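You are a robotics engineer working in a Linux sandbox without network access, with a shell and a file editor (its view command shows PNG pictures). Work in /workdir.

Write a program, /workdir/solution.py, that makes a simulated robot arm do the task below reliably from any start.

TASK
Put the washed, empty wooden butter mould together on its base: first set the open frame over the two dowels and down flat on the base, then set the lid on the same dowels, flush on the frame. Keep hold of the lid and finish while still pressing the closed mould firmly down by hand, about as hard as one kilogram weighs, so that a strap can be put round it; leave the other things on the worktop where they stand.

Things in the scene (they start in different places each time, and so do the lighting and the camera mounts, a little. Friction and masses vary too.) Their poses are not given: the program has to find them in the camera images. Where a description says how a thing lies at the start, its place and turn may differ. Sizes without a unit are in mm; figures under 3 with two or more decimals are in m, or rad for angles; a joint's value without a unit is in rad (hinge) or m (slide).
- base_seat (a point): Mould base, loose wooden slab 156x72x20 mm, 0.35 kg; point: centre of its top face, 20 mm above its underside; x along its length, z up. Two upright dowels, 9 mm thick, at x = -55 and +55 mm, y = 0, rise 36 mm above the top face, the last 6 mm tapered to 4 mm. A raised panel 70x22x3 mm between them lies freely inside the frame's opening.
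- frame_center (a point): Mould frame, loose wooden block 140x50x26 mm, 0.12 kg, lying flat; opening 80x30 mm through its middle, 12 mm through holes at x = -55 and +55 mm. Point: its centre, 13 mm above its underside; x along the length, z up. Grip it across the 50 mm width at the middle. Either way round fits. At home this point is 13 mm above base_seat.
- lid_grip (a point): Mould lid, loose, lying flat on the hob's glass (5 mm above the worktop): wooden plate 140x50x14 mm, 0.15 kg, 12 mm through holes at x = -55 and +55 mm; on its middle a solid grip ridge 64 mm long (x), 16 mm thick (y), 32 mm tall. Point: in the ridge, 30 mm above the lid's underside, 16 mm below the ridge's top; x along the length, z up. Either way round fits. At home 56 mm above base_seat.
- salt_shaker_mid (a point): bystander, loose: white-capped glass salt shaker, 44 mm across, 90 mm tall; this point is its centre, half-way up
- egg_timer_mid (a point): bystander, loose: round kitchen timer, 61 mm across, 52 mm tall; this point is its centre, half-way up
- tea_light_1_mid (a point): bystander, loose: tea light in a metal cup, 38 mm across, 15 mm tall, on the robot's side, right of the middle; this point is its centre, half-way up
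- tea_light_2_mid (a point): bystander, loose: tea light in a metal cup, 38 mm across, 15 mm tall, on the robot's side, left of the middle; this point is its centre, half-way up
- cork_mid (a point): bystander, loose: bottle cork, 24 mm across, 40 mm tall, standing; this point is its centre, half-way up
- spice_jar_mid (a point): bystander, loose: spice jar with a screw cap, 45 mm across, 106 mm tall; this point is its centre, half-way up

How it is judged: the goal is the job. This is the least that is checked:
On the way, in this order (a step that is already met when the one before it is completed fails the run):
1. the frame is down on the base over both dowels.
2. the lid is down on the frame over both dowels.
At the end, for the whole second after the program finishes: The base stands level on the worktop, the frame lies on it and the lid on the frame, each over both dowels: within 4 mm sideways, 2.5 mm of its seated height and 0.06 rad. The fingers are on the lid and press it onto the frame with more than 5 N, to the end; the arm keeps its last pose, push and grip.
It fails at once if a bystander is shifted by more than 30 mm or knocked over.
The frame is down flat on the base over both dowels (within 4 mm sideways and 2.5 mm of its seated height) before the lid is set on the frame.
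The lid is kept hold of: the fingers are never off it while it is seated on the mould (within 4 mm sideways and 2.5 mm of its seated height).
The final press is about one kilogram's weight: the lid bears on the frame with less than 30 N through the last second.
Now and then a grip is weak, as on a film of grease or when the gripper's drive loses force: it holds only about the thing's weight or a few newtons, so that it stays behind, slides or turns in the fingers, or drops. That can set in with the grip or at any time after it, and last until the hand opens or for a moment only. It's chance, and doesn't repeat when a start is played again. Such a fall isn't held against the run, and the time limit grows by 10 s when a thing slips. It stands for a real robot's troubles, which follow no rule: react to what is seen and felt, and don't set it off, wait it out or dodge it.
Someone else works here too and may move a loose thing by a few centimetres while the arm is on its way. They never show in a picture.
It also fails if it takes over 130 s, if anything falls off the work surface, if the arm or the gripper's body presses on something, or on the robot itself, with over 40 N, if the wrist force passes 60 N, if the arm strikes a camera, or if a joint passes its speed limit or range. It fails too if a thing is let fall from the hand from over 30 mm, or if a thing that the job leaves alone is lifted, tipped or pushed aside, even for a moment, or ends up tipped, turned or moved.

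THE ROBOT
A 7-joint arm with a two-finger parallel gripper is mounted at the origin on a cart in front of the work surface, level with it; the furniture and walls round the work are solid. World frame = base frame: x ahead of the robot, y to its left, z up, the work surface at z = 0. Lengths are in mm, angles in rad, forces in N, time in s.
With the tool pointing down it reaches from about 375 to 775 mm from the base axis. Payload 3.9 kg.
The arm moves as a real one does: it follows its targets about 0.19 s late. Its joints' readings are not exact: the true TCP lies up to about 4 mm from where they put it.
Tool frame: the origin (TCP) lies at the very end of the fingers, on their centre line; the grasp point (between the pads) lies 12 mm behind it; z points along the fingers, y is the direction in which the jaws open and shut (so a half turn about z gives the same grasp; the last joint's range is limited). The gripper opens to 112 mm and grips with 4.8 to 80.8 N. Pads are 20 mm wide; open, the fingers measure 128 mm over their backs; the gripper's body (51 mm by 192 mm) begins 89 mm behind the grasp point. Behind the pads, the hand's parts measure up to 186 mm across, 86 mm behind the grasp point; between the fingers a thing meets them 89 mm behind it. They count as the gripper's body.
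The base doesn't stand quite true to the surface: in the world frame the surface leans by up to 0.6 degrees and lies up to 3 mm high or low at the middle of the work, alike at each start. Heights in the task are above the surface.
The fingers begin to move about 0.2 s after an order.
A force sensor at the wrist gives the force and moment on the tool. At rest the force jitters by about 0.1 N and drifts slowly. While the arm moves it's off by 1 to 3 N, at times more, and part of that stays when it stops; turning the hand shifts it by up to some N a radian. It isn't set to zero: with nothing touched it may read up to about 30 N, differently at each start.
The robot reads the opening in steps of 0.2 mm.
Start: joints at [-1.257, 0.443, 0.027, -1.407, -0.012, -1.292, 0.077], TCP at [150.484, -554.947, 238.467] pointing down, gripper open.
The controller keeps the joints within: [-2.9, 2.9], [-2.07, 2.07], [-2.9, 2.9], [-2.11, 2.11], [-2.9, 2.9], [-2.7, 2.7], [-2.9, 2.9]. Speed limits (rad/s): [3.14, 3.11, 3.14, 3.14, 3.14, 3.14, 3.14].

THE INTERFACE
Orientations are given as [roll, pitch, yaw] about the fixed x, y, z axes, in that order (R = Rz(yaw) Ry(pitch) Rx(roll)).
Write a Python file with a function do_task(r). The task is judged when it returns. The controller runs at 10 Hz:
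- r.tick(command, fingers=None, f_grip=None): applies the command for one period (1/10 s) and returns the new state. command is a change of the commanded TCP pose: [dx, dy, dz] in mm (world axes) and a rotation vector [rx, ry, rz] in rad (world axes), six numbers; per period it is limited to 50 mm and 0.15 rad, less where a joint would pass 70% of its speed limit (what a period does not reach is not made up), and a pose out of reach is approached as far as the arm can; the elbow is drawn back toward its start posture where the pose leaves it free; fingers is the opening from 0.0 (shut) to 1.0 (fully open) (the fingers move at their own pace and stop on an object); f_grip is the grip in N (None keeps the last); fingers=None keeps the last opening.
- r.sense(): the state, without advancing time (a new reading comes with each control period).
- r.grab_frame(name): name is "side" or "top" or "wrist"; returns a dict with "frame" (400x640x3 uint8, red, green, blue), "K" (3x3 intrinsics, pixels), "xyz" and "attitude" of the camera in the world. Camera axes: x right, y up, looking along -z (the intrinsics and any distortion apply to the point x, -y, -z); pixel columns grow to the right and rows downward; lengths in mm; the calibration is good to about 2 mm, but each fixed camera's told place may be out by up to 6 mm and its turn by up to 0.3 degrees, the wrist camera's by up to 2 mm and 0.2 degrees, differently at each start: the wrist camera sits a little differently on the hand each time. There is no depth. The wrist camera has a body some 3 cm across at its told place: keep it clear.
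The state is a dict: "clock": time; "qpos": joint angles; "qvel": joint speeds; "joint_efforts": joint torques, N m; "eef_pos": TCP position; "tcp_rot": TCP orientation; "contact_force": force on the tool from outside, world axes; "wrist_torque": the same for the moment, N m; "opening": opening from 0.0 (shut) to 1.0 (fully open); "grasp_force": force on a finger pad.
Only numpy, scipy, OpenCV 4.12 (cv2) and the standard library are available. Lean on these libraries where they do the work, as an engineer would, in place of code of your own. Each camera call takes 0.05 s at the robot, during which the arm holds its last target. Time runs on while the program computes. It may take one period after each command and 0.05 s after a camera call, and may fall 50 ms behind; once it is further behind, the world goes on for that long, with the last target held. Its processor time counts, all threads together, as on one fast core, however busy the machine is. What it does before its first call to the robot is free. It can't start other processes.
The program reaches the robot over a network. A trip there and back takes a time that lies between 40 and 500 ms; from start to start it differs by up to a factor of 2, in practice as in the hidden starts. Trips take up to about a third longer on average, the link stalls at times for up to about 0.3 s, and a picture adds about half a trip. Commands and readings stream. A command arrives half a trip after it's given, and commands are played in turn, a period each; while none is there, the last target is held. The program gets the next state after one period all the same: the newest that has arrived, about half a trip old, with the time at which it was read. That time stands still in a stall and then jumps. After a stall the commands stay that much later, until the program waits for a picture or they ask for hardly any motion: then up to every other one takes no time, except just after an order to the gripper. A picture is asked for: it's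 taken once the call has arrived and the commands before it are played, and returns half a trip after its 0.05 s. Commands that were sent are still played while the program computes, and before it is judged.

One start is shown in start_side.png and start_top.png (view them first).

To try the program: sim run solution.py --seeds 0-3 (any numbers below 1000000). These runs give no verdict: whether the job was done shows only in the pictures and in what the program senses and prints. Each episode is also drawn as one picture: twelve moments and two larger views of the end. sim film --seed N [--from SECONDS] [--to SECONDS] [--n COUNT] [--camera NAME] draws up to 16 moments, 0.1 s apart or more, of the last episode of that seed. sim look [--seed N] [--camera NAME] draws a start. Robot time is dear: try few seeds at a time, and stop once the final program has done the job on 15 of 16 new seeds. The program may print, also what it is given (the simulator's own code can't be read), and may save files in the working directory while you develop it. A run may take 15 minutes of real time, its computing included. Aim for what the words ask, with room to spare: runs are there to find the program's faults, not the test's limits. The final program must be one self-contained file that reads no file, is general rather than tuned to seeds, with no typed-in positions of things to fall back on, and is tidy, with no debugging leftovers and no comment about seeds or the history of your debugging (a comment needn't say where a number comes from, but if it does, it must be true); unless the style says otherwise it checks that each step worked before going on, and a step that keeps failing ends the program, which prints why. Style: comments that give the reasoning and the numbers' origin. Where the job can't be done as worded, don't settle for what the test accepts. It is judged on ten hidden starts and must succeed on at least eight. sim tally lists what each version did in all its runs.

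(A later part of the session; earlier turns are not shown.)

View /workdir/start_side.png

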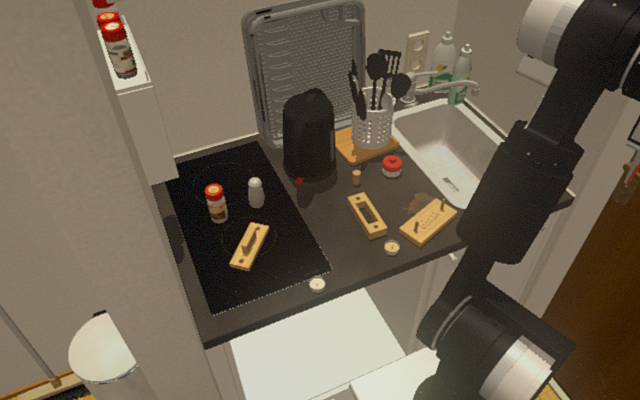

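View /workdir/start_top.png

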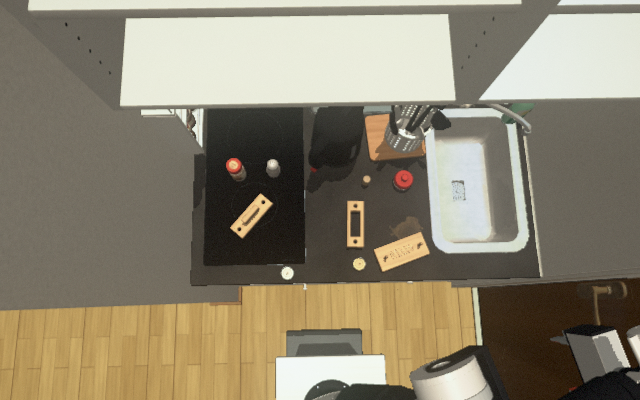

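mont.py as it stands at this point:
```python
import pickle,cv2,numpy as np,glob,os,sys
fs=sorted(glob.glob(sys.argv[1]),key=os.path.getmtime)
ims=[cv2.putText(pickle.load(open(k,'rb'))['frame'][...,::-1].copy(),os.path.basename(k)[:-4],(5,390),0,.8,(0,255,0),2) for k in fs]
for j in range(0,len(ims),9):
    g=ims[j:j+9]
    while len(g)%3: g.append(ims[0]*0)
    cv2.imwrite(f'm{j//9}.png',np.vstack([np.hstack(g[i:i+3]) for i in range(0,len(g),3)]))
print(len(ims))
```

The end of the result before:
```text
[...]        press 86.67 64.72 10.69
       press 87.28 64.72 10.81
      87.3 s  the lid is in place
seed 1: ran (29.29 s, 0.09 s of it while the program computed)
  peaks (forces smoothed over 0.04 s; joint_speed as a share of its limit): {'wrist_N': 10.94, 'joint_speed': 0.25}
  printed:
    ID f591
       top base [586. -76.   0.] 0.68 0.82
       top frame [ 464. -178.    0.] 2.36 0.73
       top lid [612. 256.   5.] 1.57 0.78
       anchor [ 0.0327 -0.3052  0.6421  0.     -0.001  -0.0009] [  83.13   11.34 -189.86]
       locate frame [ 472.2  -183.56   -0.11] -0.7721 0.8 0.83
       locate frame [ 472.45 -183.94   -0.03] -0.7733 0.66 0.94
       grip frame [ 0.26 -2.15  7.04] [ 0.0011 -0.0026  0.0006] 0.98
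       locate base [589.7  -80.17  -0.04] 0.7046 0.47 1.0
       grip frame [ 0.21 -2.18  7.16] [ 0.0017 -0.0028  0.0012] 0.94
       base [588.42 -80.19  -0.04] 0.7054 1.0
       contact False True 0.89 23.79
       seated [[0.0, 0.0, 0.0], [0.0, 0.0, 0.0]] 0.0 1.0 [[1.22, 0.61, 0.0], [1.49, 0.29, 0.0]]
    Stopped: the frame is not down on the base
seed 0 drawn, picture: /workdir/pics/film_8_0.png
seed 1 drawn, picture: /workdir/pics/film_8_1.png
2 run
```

```bash
cd /workdir; cat > lg.py <<'E'
import pickle,sys,numpy as np
np.set_printoptions(precision=2,suppress=True,linewidth=200)
l=pickle.load(open(f'data/log_{sys.argv[1]}.pkl','rb'));P=np.array([150.484,-554.947,238.467]);st=int(sys.argv[4]) if len(sys.argv)>4 else 1
for i,(c,k,s) in enumerate(l):
    P=P+c[:3]
    if float(sys.argv[2])<s['clock']<float(sys.argv[3]) and (i%st==0 or k):print(round(s['clock'],2),P,s['eef_pos']-P,s['contact_force'],s['wrist_torque'],(s['tcp_rot'][:2]*1000+[0,0])%3141.59,round(s['opening']*112,1),round(s['grasp_force'],1),k or '')
E
python3 lg.py 4bae 68.5 89 2; python3 lg.py 4bae 46 53;  python3 mont.py 'data/v_4bae_*'; cp m0.png ma.png; cp m1.png mb.png;  python3 mont.py 'data/v_f591_*'
```

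View /workdir/mb.png

View /workdir/m0.png

```text
68.7 [ 448.35 -220.27   63.48] [ 0.01 -0.    2.01] [  1.65   1.77 -13.23] [-0.01 -0.16 -0.02] [3141.52 3122.76] 15.9 25.1 
68.89 [ 448.35 -220.27   62.88] [-0.02 -0.01  2.03] [  1.3    2.07 -13.19] [-0.   -0.15 -0.02] [3141.56 3122.76] 15.9 25.1 
69.1 [ 448.35 -220.27   62.28] [-0.01  0.01  2.  ] [  1.6    2.07 -13.15] [ 0.01 -0.16 -0.02] [3141.55 3122.74] 15.9 25.1 
69.28 [ 448.35 -220.27   61.93] [-0.01  0.01  1.81] [  1.5    2.1  -13.22] [-0.01 -0.16 -0.03] [3141.55 3122.75] 15.9 25.1 
69.5 [ 448.35 -220.27   61.63] [0.01 0.   1.46] [  1.7    2.1  -13.47] [ 0.   -0.16 -0.03] [3141.53 3122.76] 15.9 25.1 
69.69 [ 448.35 -220.27   61.33] [0.   0.03 1.18] [  1.74   1.84 -13.23] [-0.01 -0.16 -0.02] [3141.55 3122.72] 15.9 25.1 
69.89 [ 448.35 -220.27   61.03] [ 0.01 -0.    1.04] [  1.96   2.08 -13.33] [-0.01 -0.17 -0.02] [3141.53 3122.76] 15.9 25.1 
70.09 [ 448.35 -220.27   60.73] [ 0.02 -0.02  1.04] [  1.95   2.02 -13.58] [ 0.   -0.17 -0.03] [3141.5  3122.79] 15.9 25.1 
70.29 [ 448.35 -220.27   60.43] [-0.04  0.01  1.01] [  1.83   2.06 -13.23] [-0.01 -0.17 -0.02] [   0.01 3122.76] 15.9 25.1 
70.49 [ 448.35 -220.27   60.13] [ 0.   -0.03  1.05] [  1.82   2.25 -12.4 ] [-0.01 -0.15 -0.03] [3141.51 3122.8 ] 15.9 25.2 
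70.69 [ 448.35 -220.27   59.83] [ 0.06 -0.1   1.18] [  1.46   2.38 -10.68] [-0.04 -0.13 -0.04] [3141.33 3122.91] 15.9 25.5 
70.9 [ 448.35 -220.27   59.68] [ 0.16 -0.08  1.13] [ 1.37  3.03 -8.04] [-0.08 -0.09 -0.06] [3141.14 3122.96] 15.9 26.0 
71.08 [ 448.35 -220.27   59.68] [ 0.16 -0.02  0.92] [ 0.94  3.75 -5.52] [-0.06 -0.03 -0.07] [3141.17 3122.92] 15.9 26.8 
71.29 [ 448.35 -220.27   59.68] [ 0.23 -0.11  0.68] [ 0.83  3.5  -5.39] [-0.08 -0.07 -0.06] [3140.98 3123.04] 15.9 27.9 
71.5 [ 448.35 -220.27   59.68] [ 0.24 -0.03  0.54] [ 0.63  4.   -3.54] [-0.03 -0.02 -0.06] [3141.06 3122.98] 15.9 28.6 
71.7 [ 448.35 -220.27   59.68] [ 0.28 -0.05  0.55] [ 0.68  3.92 -3.15] [-0.02 -0.03 -0.05] [3141.   3122.98] 15.9 28.8 
71.88 [ 448.35 -220.27   59.68] [ 0.26 -0.04  0.5 ] [ 0.35  3.93 -2.72] [-0.02 -0.   -0.06] [3141.1  3122.94] 15.9 28.9 
72.09 [ 448.35 -220.27   59.68] [ 0.3  -0.06  0.49] [ 0.41  4.24 -1.78] [ 0.03  0.02 -0.04] [3141.14 3122.96] 15.9 29.0 
72.29 [ 448.35 -220.27   59.68] [ 0.3  -0.09  0.5 ] [ 0.18  4.34 -1.44] [ 0.04  0.02 -0.05] [3141.16 3123.01] 15.9 29.1 
72.49 [ 448.35 -220.27   59.68] [ 0.34 -0.12  0.5 ] [ 0.22  4.27 -0.82] [ 0.07  0.04 -0.05] [3141.11 3123.01] 15.9 29.2 
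72.69 [ 448.35 -220.27   59.68] [ 0.31 -0.11  0.46] [-0.28  4.88  0.33] [ 0.14  0.13 -0.06] [3141.25 3122.98] 15.9 29.3 
73.67 [ 448.35 -220.27   59.68] [ 0.41 -0.14  0.47] [-0.21  4.25  1.72] [ 0.06  0.09 -0.02] [3141.06 3122.79] 15.9 29.5 
73.87 [ 448.35 -220.27   59.68] [ 0.37 -0.16  0.45] [-0.21  4.2   1.7 ] [ 0.06  0.08 -0.02] [3141.14 3122.82] 15.9 29.5 
74.08 [ 448.35 -220.27   59.68] [ 0.4  -0.15  0.45] [-0.32  4.15  1.52] [ 0.07  0.09 -0.01] [3141.1  3122.81] 15.9 29.5 
74.27 [ 448.35 -220.27   59.68] [ 0.41 -0.21  0.46] [0.4  4.71 0.89] [ 0.23 -0.08 -0.02] [3141.11 3122.96] 15.9 29.4 
74.47 [ 448.35 -220.27   59.68] [ 0.4  -0.19  0.46] [0.23 4.8  0.88] [ 0.18 -0.07 -0.02] [3141.13 3122.96] 15.9 29.4 
74.67 [ 448.35 -220.27   59.83] [ 0.41 -0.19  0.3 ] [-0.24  4.2   1.8 ] [ 0.09  0.11 -0.06] [3141.3  3123.17] 15.9 29.4 
74.87 [ 448.35 -220.27   59.83] [ 0.41 -0.2   0.3 ] [-0.68  4.14  2.48] [ 0.1   0.21 -0.05] [3141.4  3123.33] 15.9 29.5 
75.07 [ 448.35 -220.27   59.83] [ 0.42 -0.19  0.3 ] [-0.81  4.2   2.26] [ 0.08  0.22 -0.05] [3141.39 3123.33] 15.9 29.5 
75.27 [ 448.35 -220.27   59.83] [ 0.42 -0.2   0.32] [-0.95  4.2   2.43] [ 0.09  0.22 -0.06] [3141.39 3123.33] 15.9 29.5 
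75.47 [ 448.35 -220.27   59.83] [ 0.42 -0.22  0.31] [-1.15  4.97  3.9 ] [ 0.29  0.28 -0.05] [3141.36 3123.24] 15.9 29.6 
75.67 [ 448.35 -220.27   59.83] [ 0.5  -0.26  0.31] [-1.05  4.99  5.37] [ 0.25  0.21 -0.03] [3141.16 3123.02] 15.9 29.7 
75.87 [ 448.35 -220.27   60.21] [ 0.46 -0.22 -0.09] [-1.47  5.15  6.27] [0.28 0.28 0.  ] [3141.25 3122.92] 15.9 29.8 
76.07 [ 448.35 -220.27   60.21] [ 0.48 -0.25 -0.08] [-1.66  5.25  7.09] [0.3  0.33 0.01] [3141.2  3122.92] 15.9 29.9 
76.28 [ 448.35 -220.27   60.21] [ 0.48 -0.27 -0.09] [-1.96  6.09  8.02] [ 0.49  0.42 -0.03] [3141.35 3123.08] 15.9 29.9 
76.47 [ 448.35 -220.27   60.21] [ 0.48 -0.24 -0.11] [-2.01  6.16  8.18] [ 0.54  0.4  -0.02] [3141.4  3123.06] 15.9 29.9 
76.67 [ 448.35 -220.27   60.21] [ 0.49 -0.27 -0.08] [-1.94  6.32  8.13] [ 0.57  0.4  -0.01] [3141.34 3123.11] 15.9 29.9 
76.87 [ 448.35 -220.27   60.74] [ 0.49 -0.24 -0.64] [-1.79  6.4   8.22] [ 0.59  0.38 -0.01] [3141.4  3123.07] 15.9 29.9 
77.07 [ 448.35 -220.27   60.74] [ 0.47 -0.26 -0.64] [-1.95  6.61  8.14] [ 0.61  0.37 -0.01] [3141.43 3123.1 ] 15.9 29.9 
77.28 [ 448.35 -220.27   60.74] [ 0.47 -0.27 -0.62] [-1.87  6.71  8.12] [ 0.65  0.38 -0.02] [3141.4  3123.11] 15.9 29.9 
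77.47 [ 448.35 -220.27   60.74] [ 0.51 -0.34 -0.63] [-0.72  5.95  5.78] [0.47 0.07 0.  ] [3141.34 3123.31] 15.9 29.7 
77.67 [ 448.35 -220.27   60.74] [ 0.53 -0.33 -0.63] [-1.72  5.28  6.94] [ 0.31  0.31 -0.05] [3141.49 3123.51] 15.9 29.7 
77.88 [ 448.35 -220.27   60.74] [ 0.55 -0.31 -0.62] [-1.61  5.15  7.21] [ 0.29  0.36 -0.06] [3141.48 3123.54] 15.9 29.7 
78.07 [ 448.35 -220.27   61.22] [ 0.51 -0.32 -1.11] [-1.87  5.04  7.17] [ 0.3   0.36 -0.03] [3141.56 3123.54] 15.9 29.7 
78.28 [ 448.35 -220.27   61.22] [ 0.55 -0.31 -1.1 ] [-1.87  5.2   7.1 ] [ 0.3   0.35 -0.04] [3141.5  3123.55] 15.9 29.7 
78.47 [ 448.35 -220.27   61.22] [ 0.54 -0.29 -1.11] [-1.88  5.08  7.25] [ 0.31  0.35 -0.03] [3141.52 3123.5 ] 15.9 29.7 
78.67 [ 448.35 -220.27   61.22] [ 0.54 -0.33 -1.1 ] [-1.9   5.02  7.19] [ 0.31  0.35 -0.03] [3141.49 3123.54] 15.9 29.7 
78.88 [ 448.35 -220.27   61.22] [ 0.55 -0.32 -1.1 ] [-1.83  5.06  7.25] [ 0.3   0.36 -0.03] [3141.48 3123.55] 15.9 29.7 
78.88 [ 448.35 -220.27   61.71] [ 0.55 -0.32 -1.58] [-1.83  5.06  7.25] [ 0.3   0.36 -0.03] [3141.48 3123.55] 15.9 29.7 
79.28 [ 448.35 -220.27   61.71] [ 0.55 -0.32 -1.58] [-1.9   5.19  7.24] [ 0.3   0.36 -0.03] [3141.49 3123.55] 15.9 29.7 
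79.46 [ 448.35 -220.27   61.71] [ 0.54 -0.31 -1.58] [-1.93  5.1   7.29] [ 0.31  0.35 -0.03] [3141.5  3123.53] 15.9 29.7 
79.67 [ 448.35 -220.27   61.71] [ 0.54 -0.32 -1.59] [-1.77  5.19  7.32] [ 0.3   0.35 -0.01] [3141.52 3123.55] 15.9 29.7 
79.87 [ 448.35 -220.27   61.71] [ 0.53 -0.33 -1.59] [-1.84  4.98  7.38] [ 0.3   0.35 -0.01] [3141.52 3123.54] 15.9 29.7 
80.07 [ 448.35 -220.27   61.71] [ 0.51 -0.34 -1.6 ] [-1.81  4.97  7.34] [ 0.3   0.34 -0.01] [3141.56 3123.55] 15.9 29.7 
80.27 [ 448.35 -220.27   62.2 ] [ 0.56 -0.33 -2.07] [-1.56  5.92  7.55] [ 0.5   0.29 -0.  ] [3141.45 3123.52] 15.9 29.7 
80.47 [ 448.35 -220.27   62.2 ] [ 0.54 -0.32 -2.1 ] [-2.32  6.17 11.2 ] [0.56 0.45 0.01] [3141.53 3123.17] 15.9 30.1 
80.67 [ 448.35 -220.27   62.2 ] [ 0.55 -0.32 -2.09] [-2.42  6.13 11.57] [0.56 0.48 0.  ] [3141.51 3123.12] 15.9 30.1 
80.88 [ 448.35 -220.27   62.2 ] [ 0.55 -0.27 -2.1 ] [-2.19  6.11 11.18] [0.51 0.4  0.01] [3141.52 3123.07] 15.9 30.1 
81.07 [ 448.35 -220.27   62.2 ] [ 0.51 -0.3  -2.1 ] [-1.52  5.53 10.26] [ 0.42  0.27 -0.  ] [3141.59 3123.09] 15.9 30.0 
81.27 [ 448.35 -220.27   62.84] [ 0.52 -0.29 -2.75] [-1.53  5.59 10.32] [0.41 0.26 0.  ] [   0.01 3123.08] 15.9 30.0 
81.47 [ 448.35 -220.27   62.84] [ 0.51 -0.32 -2.75] [-1.28  7.06 10.27] [ 0.75  0.16 -0.01] [   0.09 3123.22] 15.9 30.0 
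81.67 [ 448.35 -220.27   62.84] [ 0.49 -0.33 -2.75] [-1.12  7.09 10.3 ] [ 0.75  0.16 -0.02] [   0.11 3123.18] 15.9 30.0 
81.88 [ 448.35 -220.27   62.84] [ 0.51 -0.29 -2.76] [-1.06  7.06 10.21] [0.75 0.16 0.01] [   0.1  3123.18] 15.9 30.0 
82.08 [ 448.35 -220.27   62.84] [ 0.53 -0.29 -2.73] [-0.21  6.26  8.68] [ 0.59 -0.07  0.  ] [   0.07 3123.18] 15.9 29.8 
82.27 [ 448.35 -220.27   62.84] [ 0.5  -0.31 -2.73] [-0.19  6.35  8.79] [ 0.58 -0.07 -0.01] [   0.12 3123.18] 15.9 29.8 
82.47 [ 448.35 -220.27   63.41] [ 0.47 -0.3  -3.31] [-0.16  6.22  9.04] [ 0.59 -0.07 -0.02] [   0.2  3123.15] 15.9 29.8 
82.67 [ 448.35 -220.27   63.41] [ 0.48 -0.31 -3.32] [-0.17  6.39  8.84] [ 0.59 -0.07 -0.  ] [   0.15 3123.18] 15.9 29.8 
82.88 [ 448.35 -220.27   63.41] [ 0.48 -0.31 -3.31] [-0.27  6.51  8.82] [ 0.59 -0.07 -0.01] [   0.17 3123.17] 15.9 29.8 
83.07 [ 448.35 -220.27   63.41] [ 0.49 -0.3  -3.31] [0.59 5.65 7.51] [ 0.44 -0.27 -0.01] [   0.22 3123.17] 15.9 29.7 
83.28 [ 448.35 -220.27   63.41] [ 0.47 -0.29 -3.3 ] [1.58 5.17 6.56] [ 0.29 -0.48 -0.01] [   0.24 3123.15] 15.9 29.6 
83.47 [ 448.35 -220.27   63.86] [ 0.47 -0.29 -3.75] [1.46 5.03 6.43] [ 0.3  -0.47 -0.02] [   0.24 3123.14] 15.9 29.6 
83.67 [ 448.35 -220.27   63.86] [ 0.44 -0.28 -3.76] [1.6  5.26 6.39] [ 0.3  -0.48 -0.01] [   0.35 3123.11] 15.9 29.6 
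83.87 [ 448.35 -220.27   63.86] [ 0.48 -0.31 -3.74] [1.56 4.96 6.44] [ 0.3  -0.48 -0.01] [   0.25 3123.16] 15.9 29.6 
84.07 [ 448.35 -220.27   63.86] [ 0.47 -0.32 -3.75] [1.25 4.25 6.89] [ 0.09 -0.4  -0.06] [   0.58 3123.49] 15.9 29.6 
84.27 [ 448.35 -220.27   63.86] [ 0.49 -0.33 -3.74] [1.12 4.21 6.9 ] [ 0.08 -0.41 -0.08] [   0.55 3123.52] 15.9 29.6 
84.47 [ 448.35 -220.27   63.86] [ 0.49 -0.3  -3.74] [1.23 4.15 6.72] [ 0.11 -0.41 -0.07] [   0.56 3123.49] 15.9 29.6 
84.67 [ 448.35 -220.27   64.32] [ 0.49 -0.31 -4.19] [1.43 4.29 6.71] [ 0.1  -0.41 -0.08] [   0.53 3123.5 ] 15.9 29.6 
84.87 [ 448.35 -220.27   64.32] [ 0.48 -0.31 -4.21] [1.41 4.23 6.77] [ 0.1  -0.41 -0.04] [   0.58 3123.47] 15.9 29.6 
85.06 [ 448.35 -220.27   64.32] [ 0.47 -0.33 -4.22] [1.11 4.07 6.97] [ 0.1  -0.41 -0.04] [   0.61 3123.51] 15.9 29.6 
85.28 [ 448.35 -220.27   64.32] [ 0.43 -0.32 -4.21] [1.99 3.51 5.77] [-0.02 -0.59 -0.06] [   0.68 3123.48] 15.9 29.5 
85.46 [ 448.35 -220.27   64.32] [ 0.46 -0.29 -4.22] [1.98 3.7  5.93] [-0.02 -0.6  -0.05] [   0.66 3123.44] 15.9 29.5 
85.67 [ 448.35 -220.27   64.73] [ 0.48 -0.3  -4.62] [2.14 3.61 5.84] [-0.03 -0.6  -0.05] [   0.61 3123.48] 15.9 29.5 
85.88 [ 448.35 -220.27   64.73] [ 0.45 -0.31 -4.6 ] [2.77 3.05 4.9 ] [-0.14 -0.77 -0.06] [   0.66 3123.47] 15.9 29.4 
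86.08 [ 448.35 -220.27   64.73] [ 0.42 -0.3  -4.64] [2.7  3.14 4.93] [-0.14 -0.78 -0.06] [   0.75 3123.43] 15.9 29.4 
86.28 [ 448.35 -220.27   64.73] [ 0.45 -0.28 -4.62] [2.91 3.12 4.82] [-0.14 -0.78 -0.06] [   0.71 3123.45] 15.9 29.4 
86.47 [ 448.35 -220.27   64.73] [ 0.44 -0.29 -4.56] [ 3.16  1.83 -2.41] [-0.45 -0.7  -0.  ] [   0.6  3123.49] 15.9 28.9 
86.67 [ 448.35 -220.27   64.73] [ 0.45 -0.32 -4.54] [ 3.04  1.92 -2.44] [-0.45 -0.69 -0.01] [   0.57 3123.51] 15.9 28.9 
86.88 [ 448.35 -220.27   64.73] [ 0.42 -0.29 -4.56] [ 3.15  1.83 -2.35] [-0.45 -0.69 -0.01] [   0.62 3123.49] 15.9 28.9 
87.07 [ 448.35 -220.27   64.73] [ 0.41 -0.31 -4.56] [ 3.05  1.74 -2.3 ] [-0.46 -0.69 -0.02] [   0.64 3123.52] 15.9 28.9 
87.28 [ 448.35 -220.27   64.73] [ 0.45 -0.3  -4.56] [ 3.07  1.95 -2.35] [-0.46 -0.69 -0.01] [   0.58 3123.5 ] 15.9 28.9 
46.06 [648.   183.96 135.  ] [-43.37   1.29   0.59] [  4.24   1.37 -11.17] [ 0.14 -0.22  0.01] [3139.73 3139.38] 32.0 0.0 
46.94 [648.   183.96 135.  ] [-0.    0.03  0.21] [  4.32   2.01 -11.24] [ 0.14 -0.23  0.  ] [0.01 0.42] 32.0 0.0 
47.04 [647.83 184.12 131.6 ] [ 0.2  -0.18  3.53] [  4.34   1.95 -11.18] [ 0.14 -0.23  0.01] [3141.58    0.23] 32.0 0.0 
47.13 [647.34 184.58 122.07] [ 0.67 -0.67 12.99] [  4.36   2.07 -11.22] [ 0.14 -0.23  0.01] [0.03 0.1 ] 32.0 0.0 
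47.23 [646.63 185.25 108.3 ] [ 1.41 -1.37 26.73] [  4.18   2.13 -11.14] [ 0.15 -0.23  0.01] [0.01 0.05] 32.0 0.0 
47.34 [645.85 185.99  93.02] [ 2.16 -2.11 42.  ] [  4.25   2.01 -11.17] [ 0.15 -0.23  0.01] [   0.06 3141.57] 32.0 0.0 
47.44 [645.14 186.66  79.25] [ 2.89 -2.81 55.79] [  4.42   2.15 -11.12] [ 0.14 -0.24  0.01] [3141.56 3141.51] 32.0 0.0 
47.54 [644.65 187.12  69.72] [ 3.07 -3.29 65.07] [  4.43   2.06 -11.26] [ 0.14 -0.25  0.  ] [   0.64 3141.04] 32.0 0.0 
47.63 [644.48 187.28  66.31] [ 2.37 -3.93 66.86] [  3.22   1.53 -11.26] [ 0.11 -0.17  0.01] [   3.37 3139.99] 32.0 0.0 
47.73 [644.48 187.28  66.31] [ 4.95 -2.78 62.47] [  4.55   2.38 -10.39] [ 0.15 -0.27  0.01] [3139.26    2.03] 32.0 0.0 
47.83 [644.48 187.28  66.31] [ 4.44 -2.1  51.65] [  4.77   2.87 -10.99] [ 0.14 -0.23  0.  ] [3138.9     2.05] 32.0 0.0 
47.94 [644.48 187.28  66.31] [ 2.62 -1.52 36.28] [  5.55   2.12 -10.78] [ 0.13 -0.23  0.02] [3140.96    0.39] 32.0 0.0 
48.82 [644.48 187.28  66.31] [-1.32 -0.32 -0.74] [  4.36   2.01 -11.18] [ 0.14 -0.24  0.01] [   2.01 3140.3 ] 32.0 0.0 
48.92 [644.48 187.28  66.31] [-1.36 -0.39 -0.82] [  4.34   2.11 -11.28] [ 0.15 -0.24 -0.  ] [   2.18 3140.21] 32.0 0.0 
49.02 [644.48 187.28  66.31] [-1.02 -0.31 -0.65] [  4.58   1.95 -10.92] [ 0.14 -0.24  0.  ] [   1.64 3140.51] 32.0 0.0 
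49.12 [644.48 187.28  66.31] [-0.49 -0.2  -0.31] [  4.32   1.95 -10.8 ] [ 0.14 -0.22  0.01] [   0.81 3141.05] 32.0 0.0 
49.22 [644.5  187.29  64.79] [-0.29 -0.12  1.36] [  3.92   2.17 -10.98] [ 0.14 -0.23  0.  ] [   0.44 3141.29] 32.0 0.0 
49.32 [644.55 187.3   60.44] [-0.19 -0.14  5.8 ] [  4.16   2.04 -10.71] [ 0.14 -0.24  0.01] [0.32 0.01] 32.0 0.0 
49.42 [644.62 187.33  53.94] [-0.2   0.   12.63] [  4.24   2.   -10.86] [ 0.13 -0.23  0.01] [3141.33 3141.5 ] 32.0 0.0 
49.51 [644.71 187.36  46.27] [-0.28 -0.12 20.15] [  4.14   1.75 -11.15] [ 0.14 -0.23  0.01] [   0.04 3141.48] 32.0 0.0 
49.61 [644.8  187.39  38.59] [-0.51 -0.21 27.54] [  4.34   2.12 -11.03] [ 0.14 -0.23  0.01] [   0.54 3141.23] 32.0 0.0 
49.71 [644.87 187.41  32.09] [-0.42 -0.12 33.92] [  4.36   1.86 -11.1 ] [ 0.14 -0.24  0.01] [   0.14 3141.47] 32.0 0.0 
49.81 [644.92 187.43  27.74] [-0.29 -0.04 37.61] [  4.39   1.67 -10.94] [ 0.13 -0.24  0.  ] [3141.25    0.23] 32.0 0.0 
49.91 [644.94 187.43  26.22] [ 0.09  0.06 36.86] [  4.41   1.96 -11.2 ] [ 0.12 -0.23  0.01] [3140.56    0.67] 32.0 0.0 
50.01 [644.94 187.43  26.02] [ 1.25  0.37 33.08] [  4.58   2.32 -10.99] [ 0.14 -0.22  0.01] [3138.78    1.8 ] 32.0 0.0 
50.12 [644.94 187.43  25.82] [ 2.56  0.71 26.93] [  4.89   2.38 -10.8 ] [ 0.14 -0.26  0.  ] [3136.99    2.97] 32.0 0.0 
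50.21 [644.94 187.43  25.62] [ 1.68  0.49 19.87] [  3.88   2.39 -10.97] [ 0.12 -0.22  0.  ] [3138.66    1.77] 32.0 0.0 
50.32 [644.94 187.43  25.42] [ 0.75  0.24 11.91] [  4.43   1.94 -11.54] [ 0.14 -0.23  0.01] [3140.49    0.55] 32.0 0.0 
50.42 [644.94 187.43  25.22] [0.27 0.14 6.35] [  4.19   2.01 -12.03] [ 0.14 -0.24  0.01] [3141.39 3141.52] 32.0 0.0 
50.52 [644.94 187.43  25.02] [0.08 0.02 3.16] [  3.86   2.   -12.03] [ 0.14 -0.23  0.01] [   0.18 3141.31] 32.0 0.0 
50.61 [644.94 187.43  24.82] [0.09 0.06 2.07] [  4.01   2.26 -11.23] [ 0.14 -0.24  0.02] [3141.58 3141.48] 32.0 0.0 
50.71 [644.94 187.43  24.62] [-0.12 -0.05  1.61] [  4.13   2.02 -11.11] [ 0.14 -0.24  0.01] [   0.18 3141.46] 32.0 0.0 
50.73 [644.94 187.43  24.42] [-0.2  -0.07  1.68] [  4.14   2.01 -11.04] [ 0.13 -0.23  0.01] [   0.29 3141.44] 32.0 0.0 
50.91 [644.94 187.43  24.22] [-0.85 -0.25  0.99] [  3.95   1.88 -11.15] [ 0.14 -0.23  0.02] [   1.24 3140.79] 32.0 0.0 
51.02 [644.94 187.43  24.02] [-1.31 -0.37  0.64] [  4.21   1.89 -11.26] [ 0.13 -0.23  0.02] [   1.96 3140.29] 32.0 0.0 
51.12 [644.94 187.43  23.82] [-1.69 -0.52  0.41] [  3.73   1.7  -11.08] [ 0.12 -0.24  0.  ] [   2.61 3139.93] 32.0 0.0 
51.22 [644.94 187.43  23.62] [-1.73 -0.51  0.42] [  4.18   1.84 -11.19] [ 0.13 -0.22  0.01] [   2.75 3139.83] 32.0 0.0 
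51.31 [644.94 187.43  23.42] [-1.1  -0.33  0.93] [  4.15   1.96 -11.05] [ 0.15 -0.23  0.01] [   1.79 3140.36] 32.0 0.0 
51.41 [644.94 187.43  23.22] [-0.64 -0.21  1.26] [  4.1    2.15 -11.46] [ 0.14 -0.23  0.01] [   1.04 3140.87] 32.0 0.0 
51.51 [644.94 187.43  23.02] [-0.24 -0.09  1.42] [  4.24   2.2  -11.3 ] [ 0.14 -0.23  0.  ] [   0.29 3141.36] 32.0 0.0 
51.61 [644.94 187.43  22.82] [-0.17 -0.04  1.45] [  4.33   2.12 -11.17] [ 0.14 -0.23  0.01] [   0.22 3141.39] 32.0 0.0 
51.72 [644.94 187.43  22.62] [-0.12 -0.01  1.48] [  4.2    1.96 -11.09] [ 0.14 -0.23  0.01] [   0.16 3141.42] 32.0 0.0 
51.81 [644.94 187.43  22.42] [-0.07 -0.03  1.54] [  4.42   1.96 -11.31] [ 0.14 -0.23  0.01] [   0.12 3141.5 ] 32.0 0.0 
51.91 [644.94 187.43  22.22] [-0.04  0.01  1.57] [  4.06   2.06 -11.35] [ 0.14 -0.23  0.01] [   0.04 3141.55] 32.0 0.0 
52.02 [644.94 187.43  22.02] [-0.02 -0.01  1.55] [  4.13   1.72 -11.24] [ 0.14 -0.23  0.01] [   0.05 3141.56] 32.0 0.0 
52.12 [644.94 187.43  21.82] [-0.02  0.01  1.57] [  3.96   1.78 -11.51] [ 0.13 -0.22  0.01] [   0.05 3141.53] 32.0 0.0 
52.22 [644.94 187.43  21.62] [-0.02  0.    1.55] [  4.23   1.89 -11.66] [ 0.14 -0.23  0.02] [   0.03 3141.53] 32.0 0.0 
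52.31 [644.94 187.43  21.42] [0.01 0.   1.6 ] [  4.12   1.64 -11.72] [ 0.13 -0.23  0.  ] [   0.01 3141.58] 32.0 0.0 
52.42 [644.94 187.43  21.22] [0.01 0.02 1.57] [  4.02   1.64 -11.44] [ 0.13 -0.23  0.  ] [3141.58 3141.57] 32.0 0.0 
52.51 [644.94 187.43  21.02] [-0.01 -0.01  1.6 ] [  4.17   1.5  -11.49] [ 0.13 -0.22  0.01] [   0.04 3141.57] 32.0 0.0 
52.61 [644.94 187.43  20.82] [-0.    0.03  1.6 ] [  4.21   1.66 -11.48] [ 0.13 -0.23  0.01] [3141.59 3141.57] 32.0 0.0 
52.71 [644.94 187.43  20.62] [ 0.01 -0.01  1.61] [  4.34   1.74 -11.59] [ 0.13 -0.24  0.  ] [3141.59 3141.57] 32.0 0.0 
52.82 [644.94 187.43  20.42] [ 0.01 -0.    1.59] [  4.42   1.69 -11.5 ] [ 0.13 -0.23  0.01] [0.   0.01] 32.0 0.0 
52.92 [644.94 187.43  20.22] [0.   0.01 1.59] [  4.27   1.65 -11.42] [ 0.13 -0.23  0.01] [3141.57 3141.58] 32.0 0.0 
16
7
```

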